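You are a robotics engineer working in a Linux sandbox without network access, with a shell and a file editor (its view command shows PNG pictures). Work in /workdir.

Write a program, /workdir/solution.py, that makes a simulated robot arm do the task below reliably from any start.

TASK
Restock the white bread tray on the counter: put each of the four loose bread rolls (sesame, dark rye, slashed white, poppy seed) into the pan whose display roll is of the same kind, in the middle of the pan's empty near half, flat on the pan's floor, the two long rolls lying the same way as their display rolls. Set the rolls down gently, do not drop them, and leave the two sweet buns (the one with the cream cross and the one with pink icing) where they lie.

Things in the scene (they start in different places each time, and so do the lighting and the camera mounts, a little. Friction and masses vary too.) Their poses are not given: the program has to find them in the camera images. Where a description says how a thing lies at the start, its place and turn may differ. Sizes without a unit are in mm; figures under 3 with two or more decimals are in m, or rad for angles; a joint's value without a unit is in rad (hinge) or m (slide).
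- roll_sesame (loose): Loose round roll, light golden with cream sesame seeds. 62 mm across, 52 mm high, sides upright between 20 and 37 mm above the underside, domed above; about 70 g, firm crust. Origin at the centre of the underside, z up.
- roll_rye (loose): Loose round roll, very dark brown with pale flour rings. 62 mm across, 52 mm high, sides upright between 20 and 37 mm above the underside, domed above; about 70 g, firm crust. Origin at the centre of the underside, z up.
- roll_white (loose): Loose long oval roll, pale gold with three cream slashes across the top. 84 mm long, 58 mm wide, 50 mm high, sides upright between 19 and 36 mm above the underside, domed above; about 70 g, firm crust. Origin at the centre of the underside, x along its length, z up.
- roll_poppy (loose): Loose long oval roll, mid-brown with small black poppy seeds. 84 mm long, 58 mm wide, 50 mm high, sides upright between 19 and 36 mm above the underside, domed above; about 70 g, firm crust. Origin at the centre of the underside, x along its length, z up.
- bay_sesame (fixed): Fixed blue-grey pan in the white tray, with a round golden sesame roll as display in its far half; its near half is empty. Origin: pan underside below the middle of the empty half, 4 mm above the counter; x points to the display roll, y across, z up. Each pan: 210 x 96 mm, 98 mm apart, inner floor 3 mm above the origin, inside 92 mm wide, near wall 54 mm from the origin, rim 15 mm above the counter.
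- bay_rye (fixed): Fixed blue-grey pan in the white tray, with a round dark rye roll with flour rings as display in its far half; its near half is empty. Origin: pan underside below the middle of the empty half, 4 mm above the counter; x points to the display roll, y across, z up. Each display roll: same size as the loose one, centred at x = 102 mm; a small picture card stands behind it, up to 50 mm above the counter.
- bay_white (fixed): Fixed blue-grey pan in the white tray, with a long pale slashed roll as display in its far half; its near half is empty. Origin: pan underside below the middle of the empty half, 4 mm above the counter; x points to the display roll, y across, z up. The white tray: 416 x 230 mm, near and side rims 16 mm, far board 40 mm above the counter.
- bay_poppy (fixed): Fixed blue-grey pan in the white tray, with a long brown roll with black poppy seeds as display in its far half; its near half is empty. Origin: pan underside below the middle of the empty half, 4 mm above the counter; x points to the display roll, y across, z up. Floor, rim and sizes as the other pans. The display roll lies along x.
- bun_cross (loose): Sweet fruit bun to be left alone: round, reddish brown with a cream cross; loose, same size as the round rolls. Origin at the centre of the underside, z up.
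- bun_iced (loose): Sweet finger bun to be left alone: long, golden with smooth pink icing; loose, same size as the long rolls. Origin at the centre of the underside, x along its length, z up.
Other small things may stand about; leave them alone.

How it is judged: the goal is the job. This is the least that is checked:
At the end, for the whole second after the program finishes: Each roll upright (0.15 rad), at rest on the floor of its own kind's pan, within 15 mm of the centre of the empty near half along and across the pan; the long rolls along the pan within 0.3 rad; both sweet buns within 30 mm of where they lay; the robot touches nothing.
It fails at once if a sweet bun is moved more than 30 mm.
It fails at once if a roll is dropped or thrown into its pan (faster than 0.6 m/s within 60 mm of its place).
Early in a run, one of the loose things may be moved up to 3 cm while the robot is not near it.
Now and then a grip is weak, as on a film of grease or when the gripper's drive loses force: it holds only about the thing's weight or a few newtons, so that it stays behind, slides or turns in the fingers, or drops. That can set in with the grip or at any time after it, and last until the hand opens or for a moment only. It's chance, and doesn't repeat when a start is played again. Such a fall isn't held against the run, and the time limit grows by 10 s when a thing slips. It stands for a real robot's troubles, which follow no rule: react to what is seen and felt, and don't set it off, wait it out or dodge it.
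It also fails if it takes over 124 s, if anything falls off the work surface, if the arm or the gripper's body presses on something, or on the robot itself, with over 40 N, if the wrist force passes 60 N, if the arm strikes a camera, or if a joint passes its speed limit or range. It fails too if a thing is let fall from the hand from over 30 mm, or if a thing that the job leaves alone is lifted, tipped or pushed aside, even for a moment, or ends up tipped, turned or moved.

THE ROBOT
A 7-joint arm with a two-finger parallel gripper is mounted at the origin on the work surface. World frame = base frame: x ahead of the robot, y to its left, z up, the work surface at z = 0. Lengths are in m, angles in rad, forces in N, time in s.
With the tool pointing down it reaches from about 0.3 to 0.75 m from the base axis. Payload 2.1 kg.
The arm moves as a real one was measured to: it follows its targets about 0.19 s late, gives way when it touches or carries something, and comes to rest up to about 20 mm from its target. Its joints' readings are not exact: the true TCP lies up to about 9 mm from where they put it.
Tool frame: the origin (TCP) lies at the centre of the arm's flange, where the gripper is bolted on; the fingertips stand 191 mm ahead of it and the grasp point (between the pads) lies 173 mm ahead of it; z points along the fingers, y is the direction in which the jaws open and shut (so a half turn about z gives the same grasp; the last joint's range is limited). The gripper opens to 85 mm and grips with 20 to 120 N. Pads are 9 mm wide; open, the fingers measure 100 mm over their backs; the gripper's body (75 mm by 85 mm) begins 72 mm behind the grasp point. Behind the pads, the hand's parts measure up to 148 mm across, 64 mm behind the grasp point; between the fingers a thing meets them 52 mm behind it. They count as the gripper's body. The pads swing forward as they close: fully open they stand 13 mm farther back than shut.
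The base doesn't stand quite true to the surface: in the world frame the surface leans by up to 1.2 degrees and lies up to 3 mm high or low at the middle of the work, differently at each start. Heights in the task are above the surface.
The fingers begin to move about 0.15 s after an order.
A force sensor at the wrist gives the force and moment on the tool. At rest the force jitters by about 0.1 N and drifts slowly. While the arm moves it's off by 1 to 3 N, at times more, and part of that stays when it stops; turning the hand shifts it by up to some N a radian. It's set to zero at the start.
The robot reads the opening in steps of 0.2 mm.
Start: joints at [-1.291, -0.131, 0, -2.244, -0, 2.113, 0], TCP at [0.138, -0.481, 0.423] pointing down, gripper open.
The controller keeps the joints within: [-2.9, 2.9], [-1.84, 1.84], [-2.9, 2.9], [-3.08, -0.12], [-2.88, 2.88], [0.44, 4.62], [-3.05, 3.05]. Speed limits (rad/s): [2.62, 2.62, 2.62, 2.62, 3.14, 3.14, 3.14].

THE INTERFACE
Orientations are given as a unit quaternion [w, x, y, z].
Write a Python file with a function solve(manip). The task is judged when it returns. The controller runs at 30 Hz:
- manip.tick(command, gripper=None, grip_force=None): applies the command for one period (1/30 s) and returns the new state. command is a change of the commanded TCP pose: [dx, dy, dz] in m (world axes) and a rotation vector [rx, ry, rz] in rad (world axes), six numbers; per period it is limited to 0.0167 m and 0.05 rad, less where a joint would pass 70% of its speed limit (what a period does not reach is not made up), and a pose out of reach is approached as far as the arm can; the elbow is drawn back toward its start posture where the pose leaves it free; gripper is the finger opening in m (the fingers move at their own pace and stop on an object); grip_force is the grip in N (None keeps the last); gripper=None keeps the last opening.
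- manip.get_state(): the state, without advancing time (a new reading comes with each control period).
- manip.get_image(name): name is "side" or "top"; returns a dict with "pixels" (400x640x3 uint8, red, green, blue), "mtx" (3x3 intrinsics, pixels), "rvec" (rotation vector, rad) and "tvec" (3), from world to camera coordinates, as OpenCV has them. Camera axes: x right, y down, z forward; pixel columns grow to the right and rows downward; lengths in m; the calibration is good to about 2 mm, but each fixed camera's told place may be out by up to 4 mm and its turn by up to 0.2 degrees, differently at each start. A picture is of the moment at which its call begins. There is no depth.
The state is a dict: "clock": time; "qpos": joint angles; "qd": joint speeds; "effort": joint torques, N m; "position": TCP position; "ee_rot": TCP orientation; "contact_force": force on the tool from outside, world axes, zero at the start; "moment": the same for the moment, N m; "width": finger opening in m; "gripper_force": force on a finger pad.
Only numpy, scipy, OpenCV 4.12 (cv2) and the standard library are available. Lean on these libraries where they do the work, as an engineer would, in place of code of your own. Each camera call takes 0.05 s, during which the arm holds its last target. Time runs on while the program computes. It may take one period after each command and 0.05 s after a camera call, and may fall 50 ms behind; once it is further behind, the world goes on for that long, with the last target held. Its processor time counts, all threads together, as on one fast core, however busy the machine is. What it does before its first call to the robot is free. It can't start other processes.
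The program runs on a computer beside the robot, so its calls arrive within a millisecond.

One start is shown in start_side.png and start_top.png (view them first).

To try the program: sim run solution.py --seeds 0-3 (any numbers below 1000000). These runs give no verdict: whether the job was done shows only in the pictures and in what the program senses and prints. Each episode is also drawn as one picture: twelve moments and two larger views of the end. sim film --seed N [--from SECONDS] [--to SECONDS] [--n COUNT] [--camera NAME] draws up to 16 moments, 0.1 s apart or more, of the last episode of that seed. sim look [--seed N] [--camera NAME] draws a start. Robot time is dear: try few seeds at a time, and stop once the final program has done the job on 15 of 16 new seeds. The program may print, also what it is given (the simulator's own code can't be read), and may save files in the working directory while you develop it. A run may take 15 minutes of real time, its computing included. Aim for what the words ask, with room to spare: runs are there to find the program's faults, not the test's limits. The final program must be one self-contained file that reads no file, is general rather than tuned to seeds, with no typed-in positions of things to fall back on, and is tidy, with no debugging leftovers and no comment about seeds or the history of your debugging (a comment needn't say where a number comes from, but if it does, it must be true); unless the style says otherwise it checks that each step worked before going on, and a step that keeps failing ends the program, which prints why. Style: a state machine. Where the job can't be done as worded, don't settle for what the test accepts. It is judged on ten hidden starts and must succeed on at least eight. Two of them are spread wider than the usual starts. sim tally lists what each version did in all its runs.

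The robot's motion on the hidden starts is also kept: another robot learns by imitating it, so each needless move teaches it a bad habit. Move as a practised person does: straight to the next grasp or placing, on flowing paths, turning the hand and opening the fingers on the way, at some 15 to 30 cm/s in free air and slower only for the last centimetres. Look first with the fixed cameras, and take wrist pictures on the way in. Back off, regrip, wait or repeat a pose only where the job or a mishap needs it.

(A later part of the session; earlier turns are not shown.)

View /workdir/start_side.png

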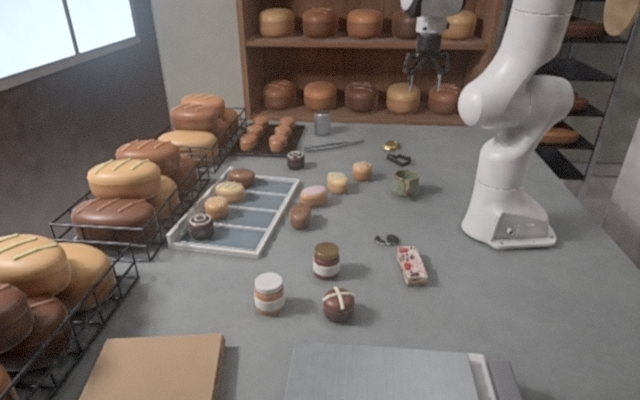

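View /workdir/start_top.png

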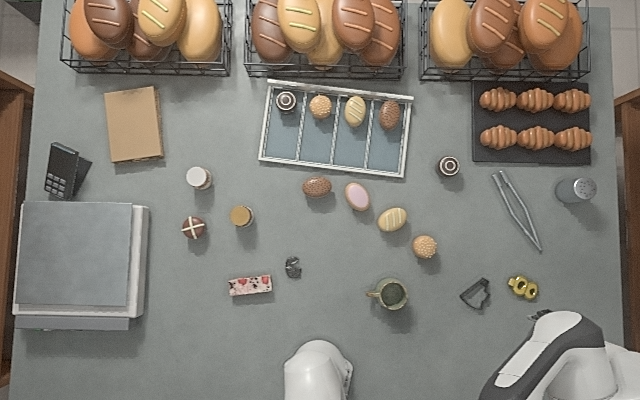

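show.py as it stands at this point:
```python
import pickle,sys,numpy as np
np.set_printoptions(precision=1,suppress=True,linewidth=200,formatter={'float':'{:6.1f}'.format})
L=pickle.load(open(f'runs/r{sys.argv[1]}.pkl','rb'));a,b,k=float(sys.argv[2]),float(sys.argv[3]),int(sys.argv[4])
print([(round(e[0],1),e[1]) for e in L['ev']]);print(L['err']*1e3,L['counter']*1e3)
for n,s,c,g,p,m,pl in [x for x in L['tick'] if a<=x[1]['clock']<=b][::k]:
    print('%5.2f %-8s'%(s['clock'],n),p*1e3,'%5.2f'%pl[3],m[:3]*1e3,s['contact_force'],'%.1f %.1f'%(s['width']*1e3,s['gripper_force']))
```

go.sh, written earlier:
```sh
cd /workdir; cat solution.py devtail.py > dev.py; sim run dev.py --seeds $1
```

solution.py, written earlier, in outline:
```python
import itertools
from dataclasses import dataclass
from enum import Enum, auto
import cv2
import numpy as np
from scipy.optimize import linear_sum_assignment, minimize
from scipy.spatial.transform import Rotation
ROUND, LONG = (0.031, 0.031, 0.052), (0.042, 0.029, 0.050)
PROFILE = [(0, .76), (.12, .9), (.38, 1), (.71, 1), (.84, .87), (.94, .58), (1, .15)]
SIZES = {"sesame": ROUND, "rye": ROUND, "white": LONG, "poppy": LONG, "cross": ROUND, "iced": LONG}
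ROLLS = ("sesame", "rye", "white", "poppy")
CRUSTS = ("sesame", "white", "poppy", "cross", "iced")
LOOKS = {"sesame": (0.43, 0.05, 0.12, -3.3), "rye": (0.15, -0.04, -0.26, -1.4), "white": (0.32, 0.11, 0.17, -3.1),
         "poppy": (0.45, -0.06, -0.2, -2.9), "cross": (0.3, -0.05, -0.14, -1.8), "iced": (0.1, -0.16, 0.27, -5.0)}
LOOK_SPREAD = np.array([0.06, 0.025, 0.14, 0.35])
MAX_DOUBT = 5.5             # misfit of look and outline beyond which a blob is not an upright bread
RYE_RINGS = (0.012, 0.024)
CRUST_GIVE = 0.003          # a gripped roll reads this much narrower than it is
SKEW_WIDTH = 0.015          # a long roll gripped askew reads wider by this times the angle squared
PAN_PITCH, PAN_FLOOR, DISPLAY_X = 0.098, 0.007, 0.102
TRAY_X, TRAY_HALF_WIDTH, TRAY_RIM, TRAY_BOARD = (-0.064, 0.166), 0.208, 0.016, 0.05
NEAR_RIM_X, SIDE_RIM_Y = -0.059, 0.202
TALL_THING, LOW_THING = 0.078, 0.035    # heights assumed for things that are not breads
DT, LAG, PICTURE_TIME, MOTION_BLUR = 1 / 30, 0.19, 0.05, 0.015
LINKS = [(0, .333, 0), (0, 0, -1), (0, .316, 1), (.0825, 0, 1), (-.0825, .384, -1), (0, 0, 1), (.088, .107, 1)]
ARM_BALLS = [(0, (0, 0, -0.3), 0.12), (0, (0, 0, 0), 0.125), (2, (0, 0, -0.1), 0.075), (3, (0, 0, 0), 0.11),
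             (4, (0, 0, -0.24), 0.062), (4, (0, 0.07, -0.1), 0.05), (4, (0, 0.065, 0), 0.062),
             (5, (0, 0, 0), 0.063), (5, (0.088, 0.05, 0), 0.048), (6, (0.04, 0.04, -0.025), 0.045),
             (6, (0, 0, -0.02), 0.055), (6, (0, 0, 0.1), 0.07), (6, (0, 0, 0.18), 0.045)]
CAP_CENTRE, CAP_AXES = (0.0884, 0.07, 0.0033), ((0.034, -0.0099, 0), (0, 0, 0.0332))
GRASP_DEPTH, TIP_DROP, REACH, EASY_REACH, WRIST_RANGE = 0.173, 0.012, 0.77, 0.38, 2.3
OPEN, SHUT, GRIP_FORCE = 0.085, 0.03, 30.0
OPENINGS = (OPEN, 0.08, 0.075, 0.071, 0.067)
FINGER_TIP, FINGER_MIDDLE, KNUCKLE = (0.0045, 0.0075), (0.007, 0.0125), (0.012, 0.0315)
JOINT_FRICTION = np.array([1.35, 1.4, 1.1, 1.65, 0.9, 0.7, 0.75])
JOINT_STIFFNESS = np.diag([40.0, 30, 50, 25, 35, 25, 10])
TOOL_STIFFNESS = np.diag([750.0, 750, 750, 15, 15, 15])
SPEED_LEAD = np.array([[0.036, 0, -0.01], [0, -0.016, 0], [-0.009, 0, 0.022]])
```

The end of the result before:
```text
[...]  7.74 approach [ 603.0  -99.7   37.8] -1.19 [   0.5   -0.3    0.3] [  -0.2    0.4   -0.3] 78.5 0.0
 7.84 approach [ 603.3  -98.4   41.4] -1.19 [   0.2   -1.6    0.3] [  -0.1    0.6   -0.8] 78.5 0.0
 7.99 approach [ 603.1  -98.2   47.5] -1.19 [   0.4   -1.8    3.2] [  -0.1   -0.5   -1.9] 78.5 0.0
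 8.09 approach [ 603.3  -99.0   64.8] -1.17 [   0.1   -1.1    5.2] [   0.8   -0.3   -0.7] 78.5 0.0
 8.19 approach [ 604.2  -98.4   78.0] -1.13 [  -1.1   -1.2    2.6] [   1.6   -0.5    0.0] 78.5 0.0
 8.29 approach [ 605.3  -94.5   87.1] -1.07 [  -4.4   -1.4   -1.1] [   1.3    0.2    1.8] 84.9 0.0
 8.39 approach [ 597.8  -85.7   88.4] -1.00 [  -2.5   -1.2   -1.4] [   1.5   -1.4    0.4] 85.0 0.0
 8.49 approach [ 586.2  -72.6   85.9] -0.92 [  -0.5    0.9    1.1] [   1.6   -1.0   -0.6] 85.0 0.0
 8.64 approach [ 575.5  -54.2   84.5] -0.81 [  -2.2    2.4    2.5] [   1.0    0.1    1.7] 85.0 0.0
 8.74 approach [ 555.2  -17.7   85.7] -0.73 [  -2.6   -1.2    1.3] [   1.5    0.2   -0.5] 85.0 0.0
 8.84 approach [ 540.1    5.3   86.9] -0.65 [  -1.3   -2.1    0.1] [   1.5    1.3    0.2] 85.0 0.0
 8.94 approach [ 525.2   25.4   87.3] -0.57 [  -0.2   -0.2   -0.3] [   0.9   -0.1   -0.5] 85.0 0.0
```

```bash
cd /workdir && md5sum solution.py && sim run solution.py --seeds 100-103
```

```text
d56821febf3a2b3e7d1bd02caa56e941  solution.py
seed 100: ran (30.37 s, 0.47 s of it while the program computed)
  peaks (forces smoothed over 0.04 s; joint_speed as a share of its limit): {'wrist_N': 6.92, 'joint_speed': 0.38}
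  printed:
    All four rolls lie in their pans.
seed 101: ran (29.89 s, 0.36 s of it while the program computed)
  peaks (forces smoothed over 0.04 s; joint_speed as a share of its limit): {'wrist_N': 7.3, 'joint_speed': 0.42}
  printed:
    All four rolls lie in their pans.
seed 102: ran (28.76 s, 0.26 s of it while the program computed)
  peaks (forces smoothed over 0.04 s; joint_speed as a share of its limit): {'wrist_N': 7.17, 'joint_speed': 0.36}
  printed:
    All four rolls lie in their pans.
seed 103: ran (30.36 s, 0.34 s of it while the program computed)
  peaks (forces smoothed over 0.04 s; joint_speed as a share of its limit): {'wrist_N': 7.06, 'joint_speed': 0.49}
  printed:
    4.2 s, poppy roll: the grip went slack
    All four rolls lie in their pans.
seed 100 drawn, picture: /workdir/pics/film_66_100.png
seed 101 drawn, picture: /workdir/pics/film_66_101.png
seed 102 drawn, picture: /workdir/pics/film_66_102.png
seed 103 drawn, picture: /workdir/pics/film_66_103.png
4 run
```

View /workdir/pics/film_66_103.png

```bash
cd /workdir && sim film --seed 103 --n 4 --camera top; sim run solution.py --seeds 104-107
```

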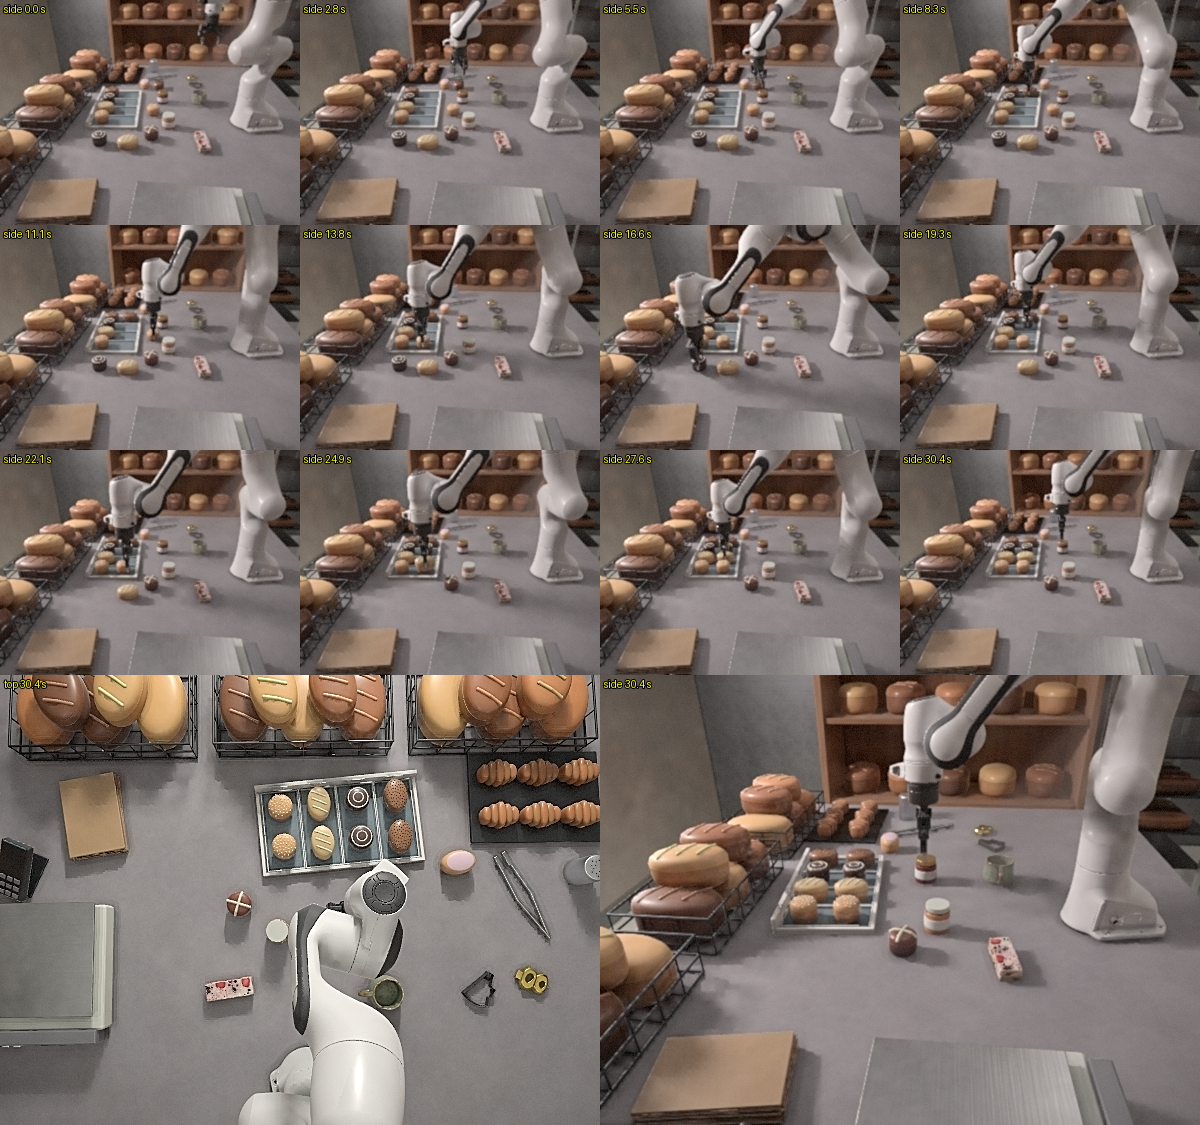

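```text
picture: /workdir/pics/part_5_103.png
seed 104: ran (30.96 s, 0.12 s of it while the program computed)
  peaks (forces smoothed over 0.04 s; joint_speed as a share of its limit): {'wrist_N': 6.54, 'joint_speed': 0.4}
  printed:
    All four rolls lie in their pans.
seed 105: ran (37.22 s, 0.17 s of it while the program computed)
  peaks (forces smoothed over 0.04 s; joint_speed as a share of its limit): {'wrist_N': 9.76, 'joint_speed': 0.53}
  printed:
    All four rolls lie in their pans.
seed 106: ran (28.94 s, 0.19 s of it while the program computed)
  peaks (forces smoothed over 0.04 s; joint_speed as a share of its limit): {'wrist_N': 8.41, 'joint_speed': 0.58}
  printed:
    All four rolls lie in their pans.
seed 107: ran (30.47 s, 0.17 s of it while the program computed)
  peaks (forces smoothed over 0.04 s; joint_speed as a share of its limit): {'wrist_N': 9.11, 'joint_speed': 0.4}
  printed:
    All four rolls lie in their pans.
seed 104 drawn, picture: /workdir/pics/film_70_104.png
seed 105 drawn, picture: /workdir/pics/film_70_105.png
seed 106 drawn, picture: /workdir/pics/film_70_106.png
seed 107 drawn, picture: /workdir/pics/film_70_107.png
4 run
```

View /workdir/pics/film_70_105.png

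```bash
cd /workdir && sim film --seed 105 --n 16 --camera top
```

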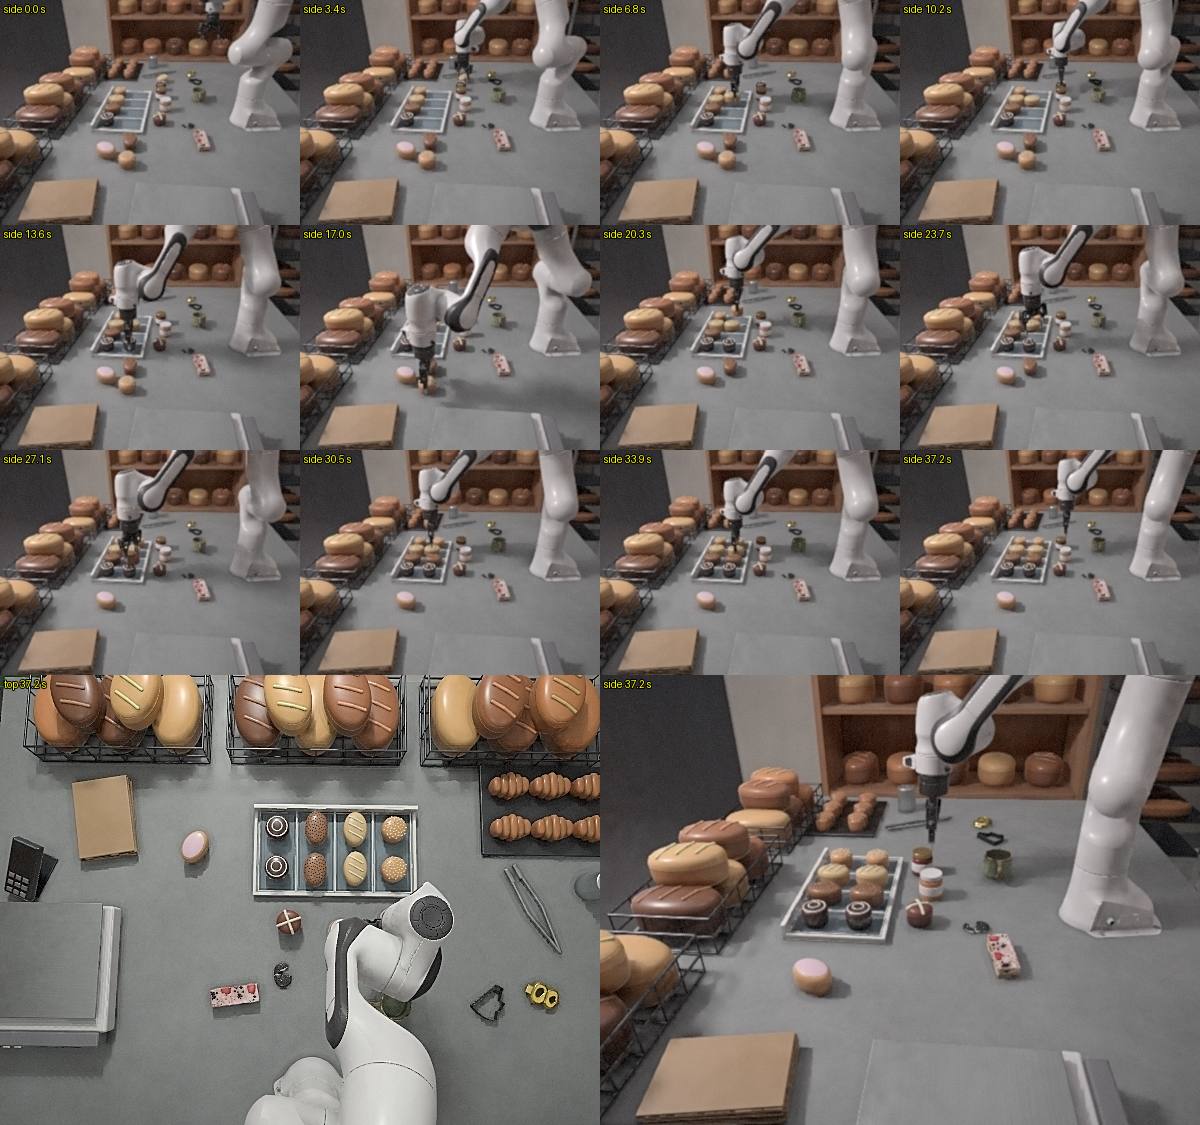

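```text
picture: /workdir/pics/part_6_105.png
```

View /workdir/pics/part_6_105.png

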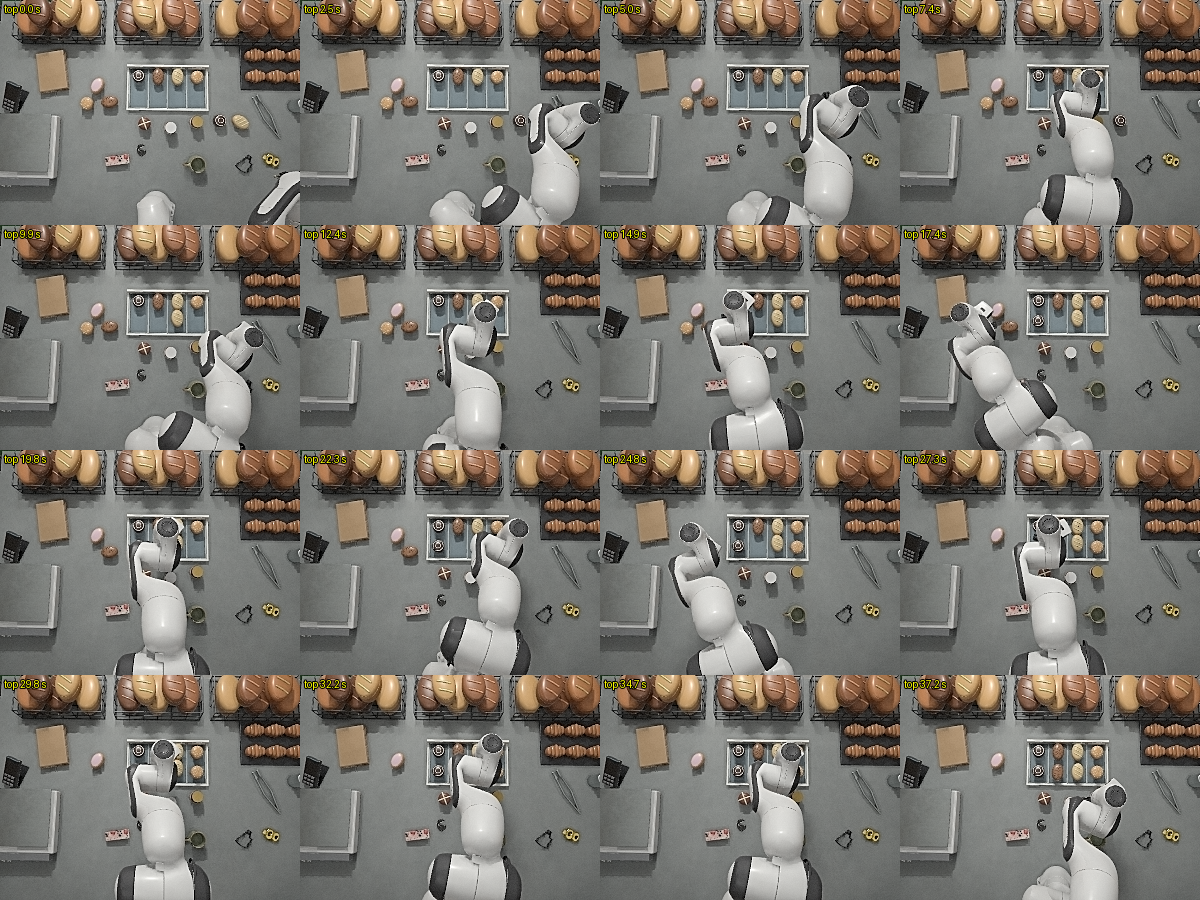

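```bash
cd /workdir && bash go.sh 105; python3 show.py 32 0.3 8.5 4 | cut -c1-700; python3 - <<'E'
import pickle,numpy as np
import solution as S
L=pickle.load(open('runs/r32.pkl','rb'));print(L['tray'])
for t,s,k,b in L['ev'][:14]:
    if b: print(round(t,1),s,np.round(b['white'][0],4),round(S.half_turn(b['white'][1]),2),round(b['white'][2],1),round(b['white'][3],1))
print([round(st['clock'],2) for n,st,im in L['img']][:14])
E
```

```text
seed 105: ran (31.97 s, 0.05 s of it while the program computed)
  peaks (forces smoothed over 0.04 s; joint_speed as a share of its limit): {'wrist_N': 7.32, 'joint_speed': 0.52}
  printed:
    All four rolls lie in their pans.
    end errors {'sesame': ([1.1, 2.1], ''), 'rye': ([1.5, -0.0], ''), 'white': ([5.2, 0.2], -0.02), 'poppy': ([-1.0, 1.0], -0.03)}
    buns moved {'cross': 0.0, 'iced': 0.1}
    log 32
seed 105 drawn, picture: /workdir/pics/film_71_105.png
1 run
[(0.0, 'survey'), (0.1, 'choose'), (0.1, 'approach'), (2.1, 'descend'), (3.0, 'grip'), (3.4, 'carry'), (5.9, 'set_down'), (7.3, 'release'), (7.5, 'choose'), (7.5, 'approach'), (9.2, 'descend'), (10.1, 'grip'), (10.5, 'carry'), (12.8, 'set_down'), (14.0, 'release'), (14.2, 'choose'), (14.2, 'approach'), (16.2, 'descend'), (17.1, 'grip'), (17.6, 'carry'), (19.3, 'set_down'), (20.8, 'release'), (21.0, 'choose'), (21.0, 'approach'), (23.1, 'descend'), (24.0, 'grip'), (24.4, 'carry'), (27.6, 'set_down'), (28.5, 'release'), (28.7, 'choose'), (28.7, 'inspect')]
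[   0.7    2.6    0.7   -2.6   -0.3   -0.2    0.0    3.2    4.2   -3.2    2.6   -1.3   -0.5] [ -10.1    1.0    7.1]
 0.32 approach [ 137.9 -479.9  242.6] -1.31 [  -0.0   -0.0    0.0] [  -0.3   -0.4    0.2] 85.2 0.0
 0.50 approach [ 141.7 -478.8  242.6] -1.40 [  -0.2   -0.2   -0.0] [  -0.5   -0.2   -0.1] 85.0 0.0
 0.63 approach [ 153.7 -475.3  241.8] -1.50 [   1.6   -0.2    0.9] [  -1.9    0.2    0.4] 85.0 0.0
 0.82 approach [ 192.9 -469.1  236.7] -1.65 [   0.1    3.4    3.5] [  -0.0    0.5    1.3] 85.0 0.0
 0.95 approach [ 227.5 -458.3  226.6] -1.75 [  -1.0    1.2    3.3] [   0.1   -0.8    1.7] 85.0 0.0
 1.13 approach [ 271.2 -445.5  199.8] -1.90 [   1.4    0.3    0.8] [   3.7   -0.5    0.3] 85.0 0.0
 1.27 approach [ 300.4 -436.1  174.2] -2.01 [   5.7   -0.5   -0.2] [   2.2    0.4   -0.9] 85.0 0.0
 1.45 approach [ 352.4 -423.1  137.3] -2.13 [  -0.0   -1.5    0.1] [   2.2   -2.4   -0.6] 85.0 0.0
 1.58 approach [ 382.7 -412.3  111.2] -2.14 [   1.1   -4.3    1.1] [   4.4   -2.5   -0.8] 85.0 0.0
 1.77 approach [ 413.0 -404.9   89.4] -2.03 [  -2.0   -6.2    1.0] [   3.9   -1.4   -1.7] 85.0 0.0
 1.90 approach [ 418.5 -408.3   83.4] -1.97 [  -3.0   -7.2    1.9] [   1.5   -1.2   -0.5] 85.0 0.0
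 2.08 approach [ 416.3 -421.2   84.6] -1.95 [  -3.4   -3.9    0.4] [   1.8   -2.2    0.4] 85.0 0.0
 2.22 descend  [ 413.7 -425.3   85.2] -1.95 [  -1.5   -2.2   -0.2] [   2.2   -1.4    0.6] 85.0 0.0
 2.35 descend  [ 413.3 -426.0   85.1] -1.95 [  -1.1   -1.6   -0.1] [   2.6   -1.5    0.6] 85.0 0.0
 2.48 descend  [ 412.6 -428.6   82.7] -1.95 [  -0.5    1.0    0.2] [   2.3   -1.1    1.1] 85.0 0.0
 2.62 descend  [ 411.3 -428.1   74.4] -1.95 [   0.8    0.5   -0.8] [   1.6   -0.5    1.0] 85.0 0.0
 2.75 descend  [ 411.6 -427.2   62.2] -1.95 [   0.5   -0.4   -0.6] [   2.3   -1.4    1.1] 85.0 0.0
 2.88 descend  [ 411.1 -427.0   48.5] -1.95 [   1.0   -0.5    1.1] [   2.7   -1.1    0.1] 85.0 0.0
 3.02 descend  [ 410.4 -426.4   37.1] -1.95 [   1.7   -1.2    0.5] [   2.0   -1.6   -0.3] 85.0 0.0
 3.20 grip     [ 410.1 -425.0   28.7] -1.95 [   2.0   -2.6   -0.4] [   2.3   -1.3   -0.2] 85.0 0.0
 3.33 grip     [ 409.9 -425.1   28.1] -1.95 [   2.2   -2.4   -0.1] [   2.2   -1.4   -0.1] 66.6 0.0
 3.47 carry    [ 411.5 -427.1   30.2] -1.95 [   0.6   -0.4   -2.2] [   2.5   -1.4   -0.5] 56.3 31.1
 3.60 carry    [ 411.4 -427.6   30.0] -1.95 [   0.7    0.0   -2.0] [   1.9   -1.0    1.2] 56.3 31.3
 3.73 carry    [ 411.9 -427.0   29.8] -1.95 [   0.3   -0.5   -1.6] [   2.0   -1.3   -1.0] 56.3 31.1
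 3.87 carry    [ 413.2 -426.2   31.7] -1.95 [  -1.0   -1.3    1.4] [   1.8   -1.7   -2.2] 56.3 31.1
 4.00 carry    [ 412.9 -426.2   42.8] -1.91 [  -0.8   -1.3    4.5] [   2.2   -1.9   -2.2] 56.3 31.1
 4.13 carry    [ 413.2 -426.4   66.2] -1.82 [  -0.5    0.3    3.1] [   1.5   -2.7   -0.6] 56.3 31.1
 4.32 carry    [ 420.1 -416.4  101.0] -1.62 [  -2.1    3.6   -1.3] [   1.3   -1.7    0.9] 56.3 31.1
 4.45 carry    [ 428.9 -396.9  113.9] -1.46 [  -3.1    4.0   -1.1] [   0.5   -1.6    0.9] 56.3 31.1
 4.58 carry    [ 437.6 -369.6  117.0] -1.30 [  -2.1    1.1   -0.0] [   1.3    0.4   -1.5] 56.3 31.1
 4.72 carry    [ 446.6 -343.1  117.1] -1.14 [  -1.3   -0.6    0.0] [   2.2    0.2   -0.4] 56.3 31.1
 4.85 carry    [ 456.0 -318.8  116.3] -0.98 [  -0.9   -0.1    0.8] [  -1.0   -0.5   -2.0] 56.3 31.1
 4.98 carry    [ 465.0 -293.8  116.0] -0.82 [  -0.1   -0.4    1.2] [  -0.4    0.3   -2.9] 56.3 31.1
 5.12 carry    [ 474.8 -268.7  116.9] -0.66 [  -0.1   -0.7    0.2] [  -1.1    1.7   -2.5] 56.3 31.1
 5.30 carry    [ 487.8 -234.6  117.4] -0.44 [   0.4   -0.8   -0.3] [  -3.1    0.2   -1.9] 56.3 31.1
 5.43 carry    [ 497.2 -210.2  117.2] -0.28 [   0.7   -0.5   -0.1] [  -3.9   -1.0   -1.4] 56.3 31.1
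 5.57 carry    [ 507.1 -185.6  117.6] -0.12 [   0.6   -0.2   -0.4] [  -1.7   -2.1   -0.6] 56.3 31.1
 5.70 carry    [ 516.3 -160.7  118.2]  0.03 [   1.2   -0.4   -1.1] [  -3.4   -0.8   -2.3] 56.3 31.1
 5.83 carry    [ 526.4 -136.9  118.2]  0.14 [   0.9    0.5   -1.1] [  -4.1   -1.6   -1.7] 56.3 31.1
 5.97 set_down [ 535.7 -115.3  116.0]  0.19 [   0.2    0.7    0.8] [  -3.4   -2.7   -1.1] 56.3 31.1
 6.10 set_down [ 540.3  -99.5  110.4]  0.20 [   1.2   -1.1    0.3] [  -3.9   -1.3   -0.3] 56.3 31.1
 6.23 set_down [ 543.2  -93.9  102.2]  0.20 [   0.3   -1.5   -2.1] [  -4.6   -1.6   -0.2] 56.3 31.1
 6.37 set_down [ 543.2  -95.6   89.1]  0.20 [   0.6    0.8    0.5] [  -4.1   -2.2   -1.4] 56.3 31.1
 6.50 set_down [ 542.8  -96.7   76.4]  0.20 [   1.0    1.8    1.2] [  -4.5   -3.1   -0.8] 56.3 31.1
 6.63 set_down [ 543.5  -96.0   65.4]  0.20 [   0.2    1.2    0.2] [  -4.6   -2.8   -0.0] 56.3 31.1
 6.77 set_down [ 543.5  -95.2   55.2]  0.20 [   0.2    0.3   -1.1] [  -3.9   -1.6   -0.5] 56.3 31.1
 6.90 set_down [ 543.3  -95.2   47.1]  0.20 [   0.4    0.4    0.4] [  -3.8   -2.4   -1.2] 56.3 31.1
 7.03 set_down [ 543.2  -95.2   42.2]  0.20 [   0.6    0.4    1.1] [  -4.2   -1.8   -1.1] 56.3 31.1
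 7.17 set_down [ 543.7  -95.3   39.9]  0.20 [   0.1    0.4   -0.6] [  -4.1   -2.7   -0.3] 56.3 31.1
 7.30 set_down [ 544.0  -95.5   36.6]  0.20 [  -0.3    0.7   -1.2] [  -4.6   -2.3    4.9] 56.3 31.7
 7.48 release  [ 545.3  -95.7   36.1]  0.20 [  -1.6    0.8   -6.2] [  -4.5   -3.6    3.8] 56.3 31.5
 7.62 approach [ 544.5  -94.0   34.9]  0.20 [  -0.7   -0.9   -4.0] [  -4.3   -2.4    0.2] 74.3 0.0
 7.75 approach [ 543.9  -95.1   34.2]  0.20 [  -0.2    0.2    2.1] [  -3.9   -2.3   -0.7] 75.3 0.0
 7.88 approach [ 543.6  -94.5   37.6]  0.20 [   0.1   -0.4   -0.4] [  -3.7   -1.9   -0.3] 75.3 0.0
 8.02 approach [ 543.7  -93.6   43.9]  0.20 [  -0.0   -1.2    0.8] [  -3.2   -2.3   -0.4] 75.3 0.0
 8.20 approach [ 543.1  -95.4   65.7]  0.20 [   0.6    0.4    3.7] [  -3.7   -3.6   -0.4] 75.3 0.0
 8.33 approach [ 541.9  -99.9   87.6]  0.20 [  -0.5    0.9    1.8] [  -4.3   -1.5    0.3] 76.7 0.0
 8.47 approach [ 536.2 -113.0  103.2]  0.20 [  -2.8    0.3   -1.0] [  -3.1   -1.2    0.5] 85.0 0.0
(array([ 0.53874075, -0.04585787]), np.float64(-2.0070084983414853e-06), {'sesame': array([ 0.53874046, -0.19285787]), 'rye': array([0.53874105, 0.10114213]), 'white': array([ 0.53874065, -0.09485787]), 'poppy': array([0.53874085, 0.00314213])})
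0.1 choose [ 0.4183 -0.4077] 0.95 0.1 0.6
0.1 approach [ 0.4183 -0.4077] 0.95 0.1 0.6
2.1 descend [ 0.4149 -0.4234] 0.99 1.3 1.7
3.0 grip [ 0.4149 -0.4234] 0.99 1.3 1.7
3.4 carry [ 0.4149 -0.4234] 0.99 1.3 1.7
5.9 set_down [ 0.4149 -0.4234] 0.99 1.3 1.7
7.3 release [ 0.4149 -0.4234] 0.99 1.3 1.7
7.5 choose [ 0.5387 -0.0949] -0.0 -inf 0.0
7.5 approach [ 0.5387 -0.0949] -0.0 -inf 0.0
9.2 descend [ 0.5387 -0.0949] -0.0 -inf 0.0
10.1 grip [ 0.5387 -0.0949] -0.0 -inf 0.0
10.5 carry [ 0.5438 -0.0948] -0.01 10.1 0.5
12.8 set_down [ 0.5438 -0.0948] -0.01 11.2 0.5
[0.0, 0.05, 0.35, 0.67, 0.98, 1.27, 1.58, 1.9, 3.08, 4.13, 5.18, 7.37, 8.02, 8.67]
```

```bash
cd /workdir && sim run solution.py --seeds 108-111; sim run solution.py --seeds 112-115
```

```text
seed 108: ran (32.14 s, 0.24 s of it while the program computed)
  peaks (forces smoothed over 0.04 s; joint_speed as a share of its limit): {'wrist_N': 6.96, 'joint_speed': 0.38}
  printed:
    All four rolls lie in their pans.
seed 109: ran (29.38 s, 0.15 s of it while the program computed)
  peaks (forces smoothed over 0.04 s; joint_speed as a share of its limit): {'wrist_N': 7.34, 'joint_speed': 0.4}
  printed:
    All four rolls lie in their pans.
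seed 110: ran (30.02 s, 0.26 s of it while the program computed)
  peaks (forces smoothed over 0.04 s; joint_speed as a share of its limit): {'wrist_N': 7.69, 'joint_speed': 0.33}
  printed:
    All four rolls lie in their pans.
seed 111: ran (29.44 s, 0.17 s of it while the program computed)
  peaks (forces smoothed over 0.04 s; joint_speed as a share of its limit): {'wrist_N': 7.5, 'joint_speed': 0.38}
  printed:
    All four rolls lie in their pans.
seed 108 drawn, picture: /workdir/pics/film_75_108.png
seed 109 drawn, picture: /workdir/pics/film_75_109.png
seed 110 drawn, picture: /workdir/pics/film_75_110.png
seed 111 drawn, picture: /workdir/pics/film_75_111.png
4 run
seed 112: ran (31.27 s, 0.27 s of it while the program computed)
  peaks (forces smoothed over 0.04 s; joint_speed as a share of its limit): {'wrist_N': 7.69, 'joint_speed': 0.55}
  printed:
    All four rolls lie in their pans.
seed 113: ran (31.47 s, 0.22 s of it while the program computed)
  peaks (forces smoothed over 0.04 s; joint_speed as a share of its limit): {'wrist_N': 7.33, 'joint_speed': 0.34}
  printed:
    All four rolls lie in their pans.
seed 114: ran (32.42 s, 0.2 s of it while the program computed)
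  peaks (forces smoothed over 0.04 s; joint_speed as a share of its limit): {'wrist_N': 6.73, 'joint_speed': 0.46}
  printed:
    All four rolls lie in their pans.
seed 115: ran (30.57 s, 0.15 s of it while the program computed)
  peaks (forces smoothed over 0.04 s; joint_speed as a share of its limit): {'wrist_N': 7.35, 'joint_speed': 0.41}
  printed:
    All four rolls lie in their pans.
seed 112 drawn, picture: /workdir/pics/film_79_112.png
seed 113 drawn, picture: /workdir/pics/film_79_113.png
seed 114 drawn, picture: /workdir/pics/film_79_114.png
seed 115 drawn, picture: /workdir/pics/film_79_115.png
4 run
```

```bash
cd /workdir && for s in $(seq 100 115); do sim film --seed $s --n 2 --camera side; done > films.txt; cat films.txt | head -2; python3 - <<'E'
import cv2,glob,numpy as np
T=[]
for s in range(100,116):
    f=sorted(glob.glob(f'pics/film_*_{s}.png'),key=lambda p:int(p.split('_')[1]))[0]
    im=cv2.imread(f)[675:][70:270,190:490]
    im=cv2.resize(im,None,fx=1.5,fy=1.5,interpolation=cv2.INTER_CUBIC);cv2.putText(im,str(s),(4,20),0,.7,(0,255,255),2);T.append(im)
cv2.imwrite('a.png',np.vstack([np.hstack(T[i:i+4]) for i in range(0,16,4)]))
print(cv2.imread(open('films.txt').read().split()[1]).shape)
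E
```

View /workdir/a.png

```text
picture: /workdir/pics/part_7_100.png
picture: /workdir/pics/part_8_101.png
(450, 1200, 3)
```

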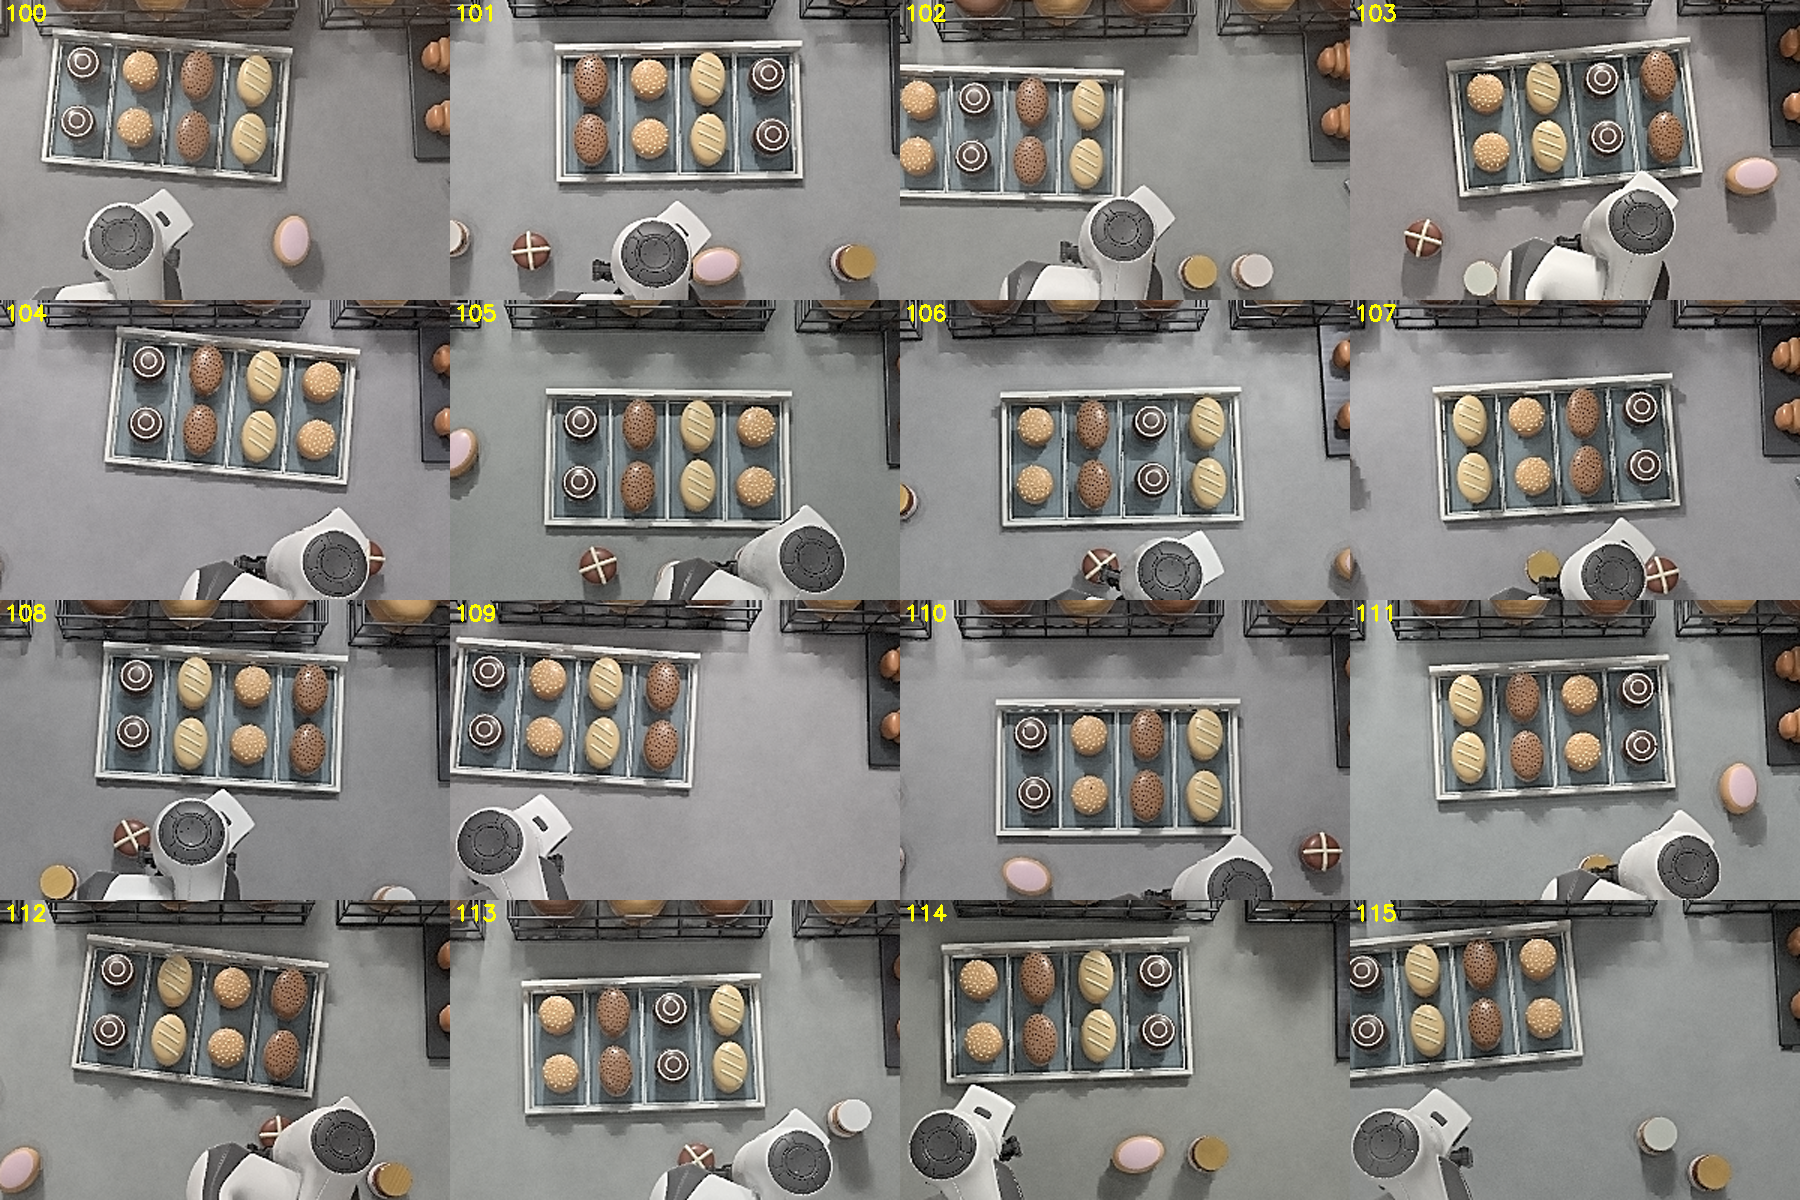

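```bash
cd /workdir && python3 - <<'E'
import cv2,numpy as np
T=[]
for s,f in zip(range(100,116),[l.split()[1] for l in open('films.txt')]):
    im=cv2.imread(f);a,b=im[:,:600],im[:,600:]
    d=cv2.absdiff(cv2.GaussianBlur(a,(3,3),0),cv2.GaussianBlur(b,(3,3),0)).max(2)>30
    o=b.copy();o[d]=(0.5*o[d]+(0,127,0)).astype(np.uint8)
    o=cv2.resize(o[110:400,150:480],None,fx=1.4,fy=1.4,interpolation=cv2.INTER_CUBIC);cv2.putText(o,str(s),(4,20),0,.7,(0,255,255),2);T.append(o)
cv2.imwrite('a.png',np.vstack([np.hstack(T[i:i+4]) for i in range(0,16,4)]))
E
sim tally | tail -30; md5sum solution.py
```

View /workdir/a.png

```text
versions 1-2: 26 runs
version 3, probe.py: 1 runs, on seeds 1; peak wrist force 1 N, highest fall 0 mm, largest shift of a thing to be left alone 0 mm
version 4, probe.py: 2 runs, on seeds 2-3; peak wrist force 2 N, highest fall 0 mm, largest shift of a thing to be left alone 0 mm
version 5, dev.py: 2 runs, on seeds 0-1; peak wrist force 11 N, highest fall 0 mm, largest shift of a thing to be left alone 0 mm
version 6, dev.py: 6 runs, on seeds 2-7; peak wrist force 13 N, highest fall 0 mm, largest shift of a thing to be left alone 18 mm
version 7, dev.py: 4 runs, on seeds 7,12,22-23; peak wrist force 13 N, highest fall 0 mm, largest shift of a thing to be left alone 0 mm
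version 8, dev.py: 8 runs, on seeds 24-31; peak wrist force 62 N, highest fall 0 mm, largest shift of a thing to be left alone 0 mm
version 9, dev.py: 2 runs, on seeds 24,31; peak wrist force 8 N, highest fall 4 mm, largest shift of a thing to be left alone 0 mm
version 10, drop.py: 4 runs, on seeds 0-3; peak wrist force 16 N, highest fall 62 mm, largest shift of a thing to be left alone 0 mm
version 11, dev.py: 4 runs, on seeds 32-35; peak wrist force 8 N, highest fall 0 mm, largest shift of a thing to be left alone 0 mm
version 12, dev.py: 3 runs, on seeds 33,35,105; peak wrist force 8 N, highest fall 0 mm, largest shift of a thing to be left alone 0 mm
version 13, slack.py: 1 runs, on seeds 36; peak wrist force 11 N, highest fall 0 mm, largest shift of a thing to be left alone 0 mm
version 14, solution.py as it stands: 16 runs, on seeds 100-115; peak wrist force 10 N, highest fall 0 mm, largest shift of a thing to be left alone 0 mm
d56821febf3a2b3e7d1bd02caa56e941  solution.py
```

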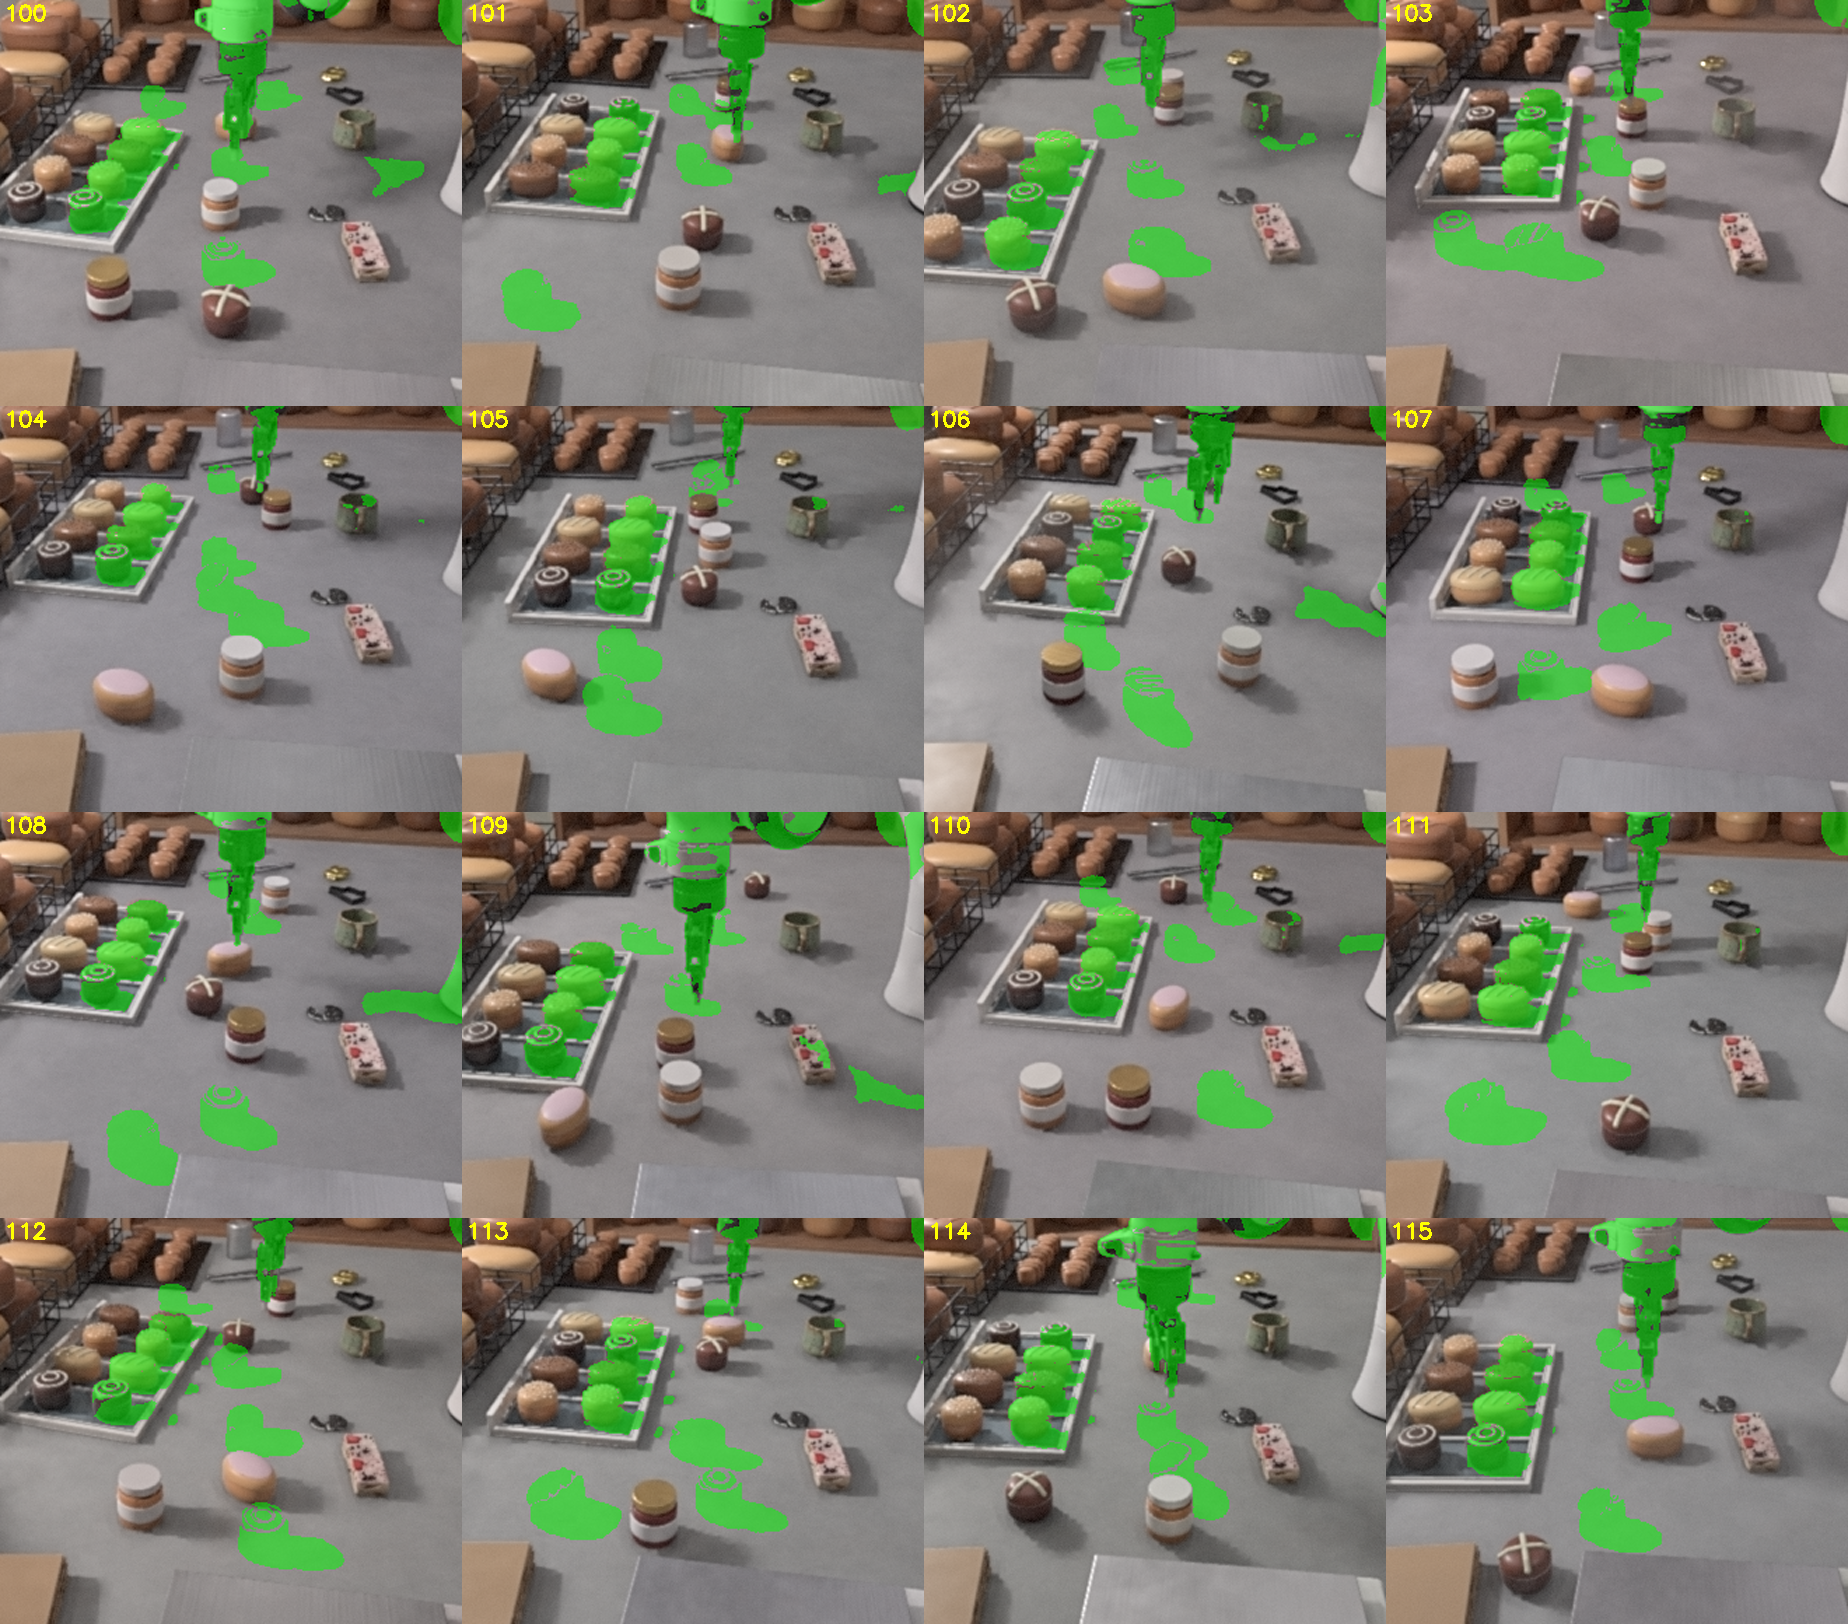

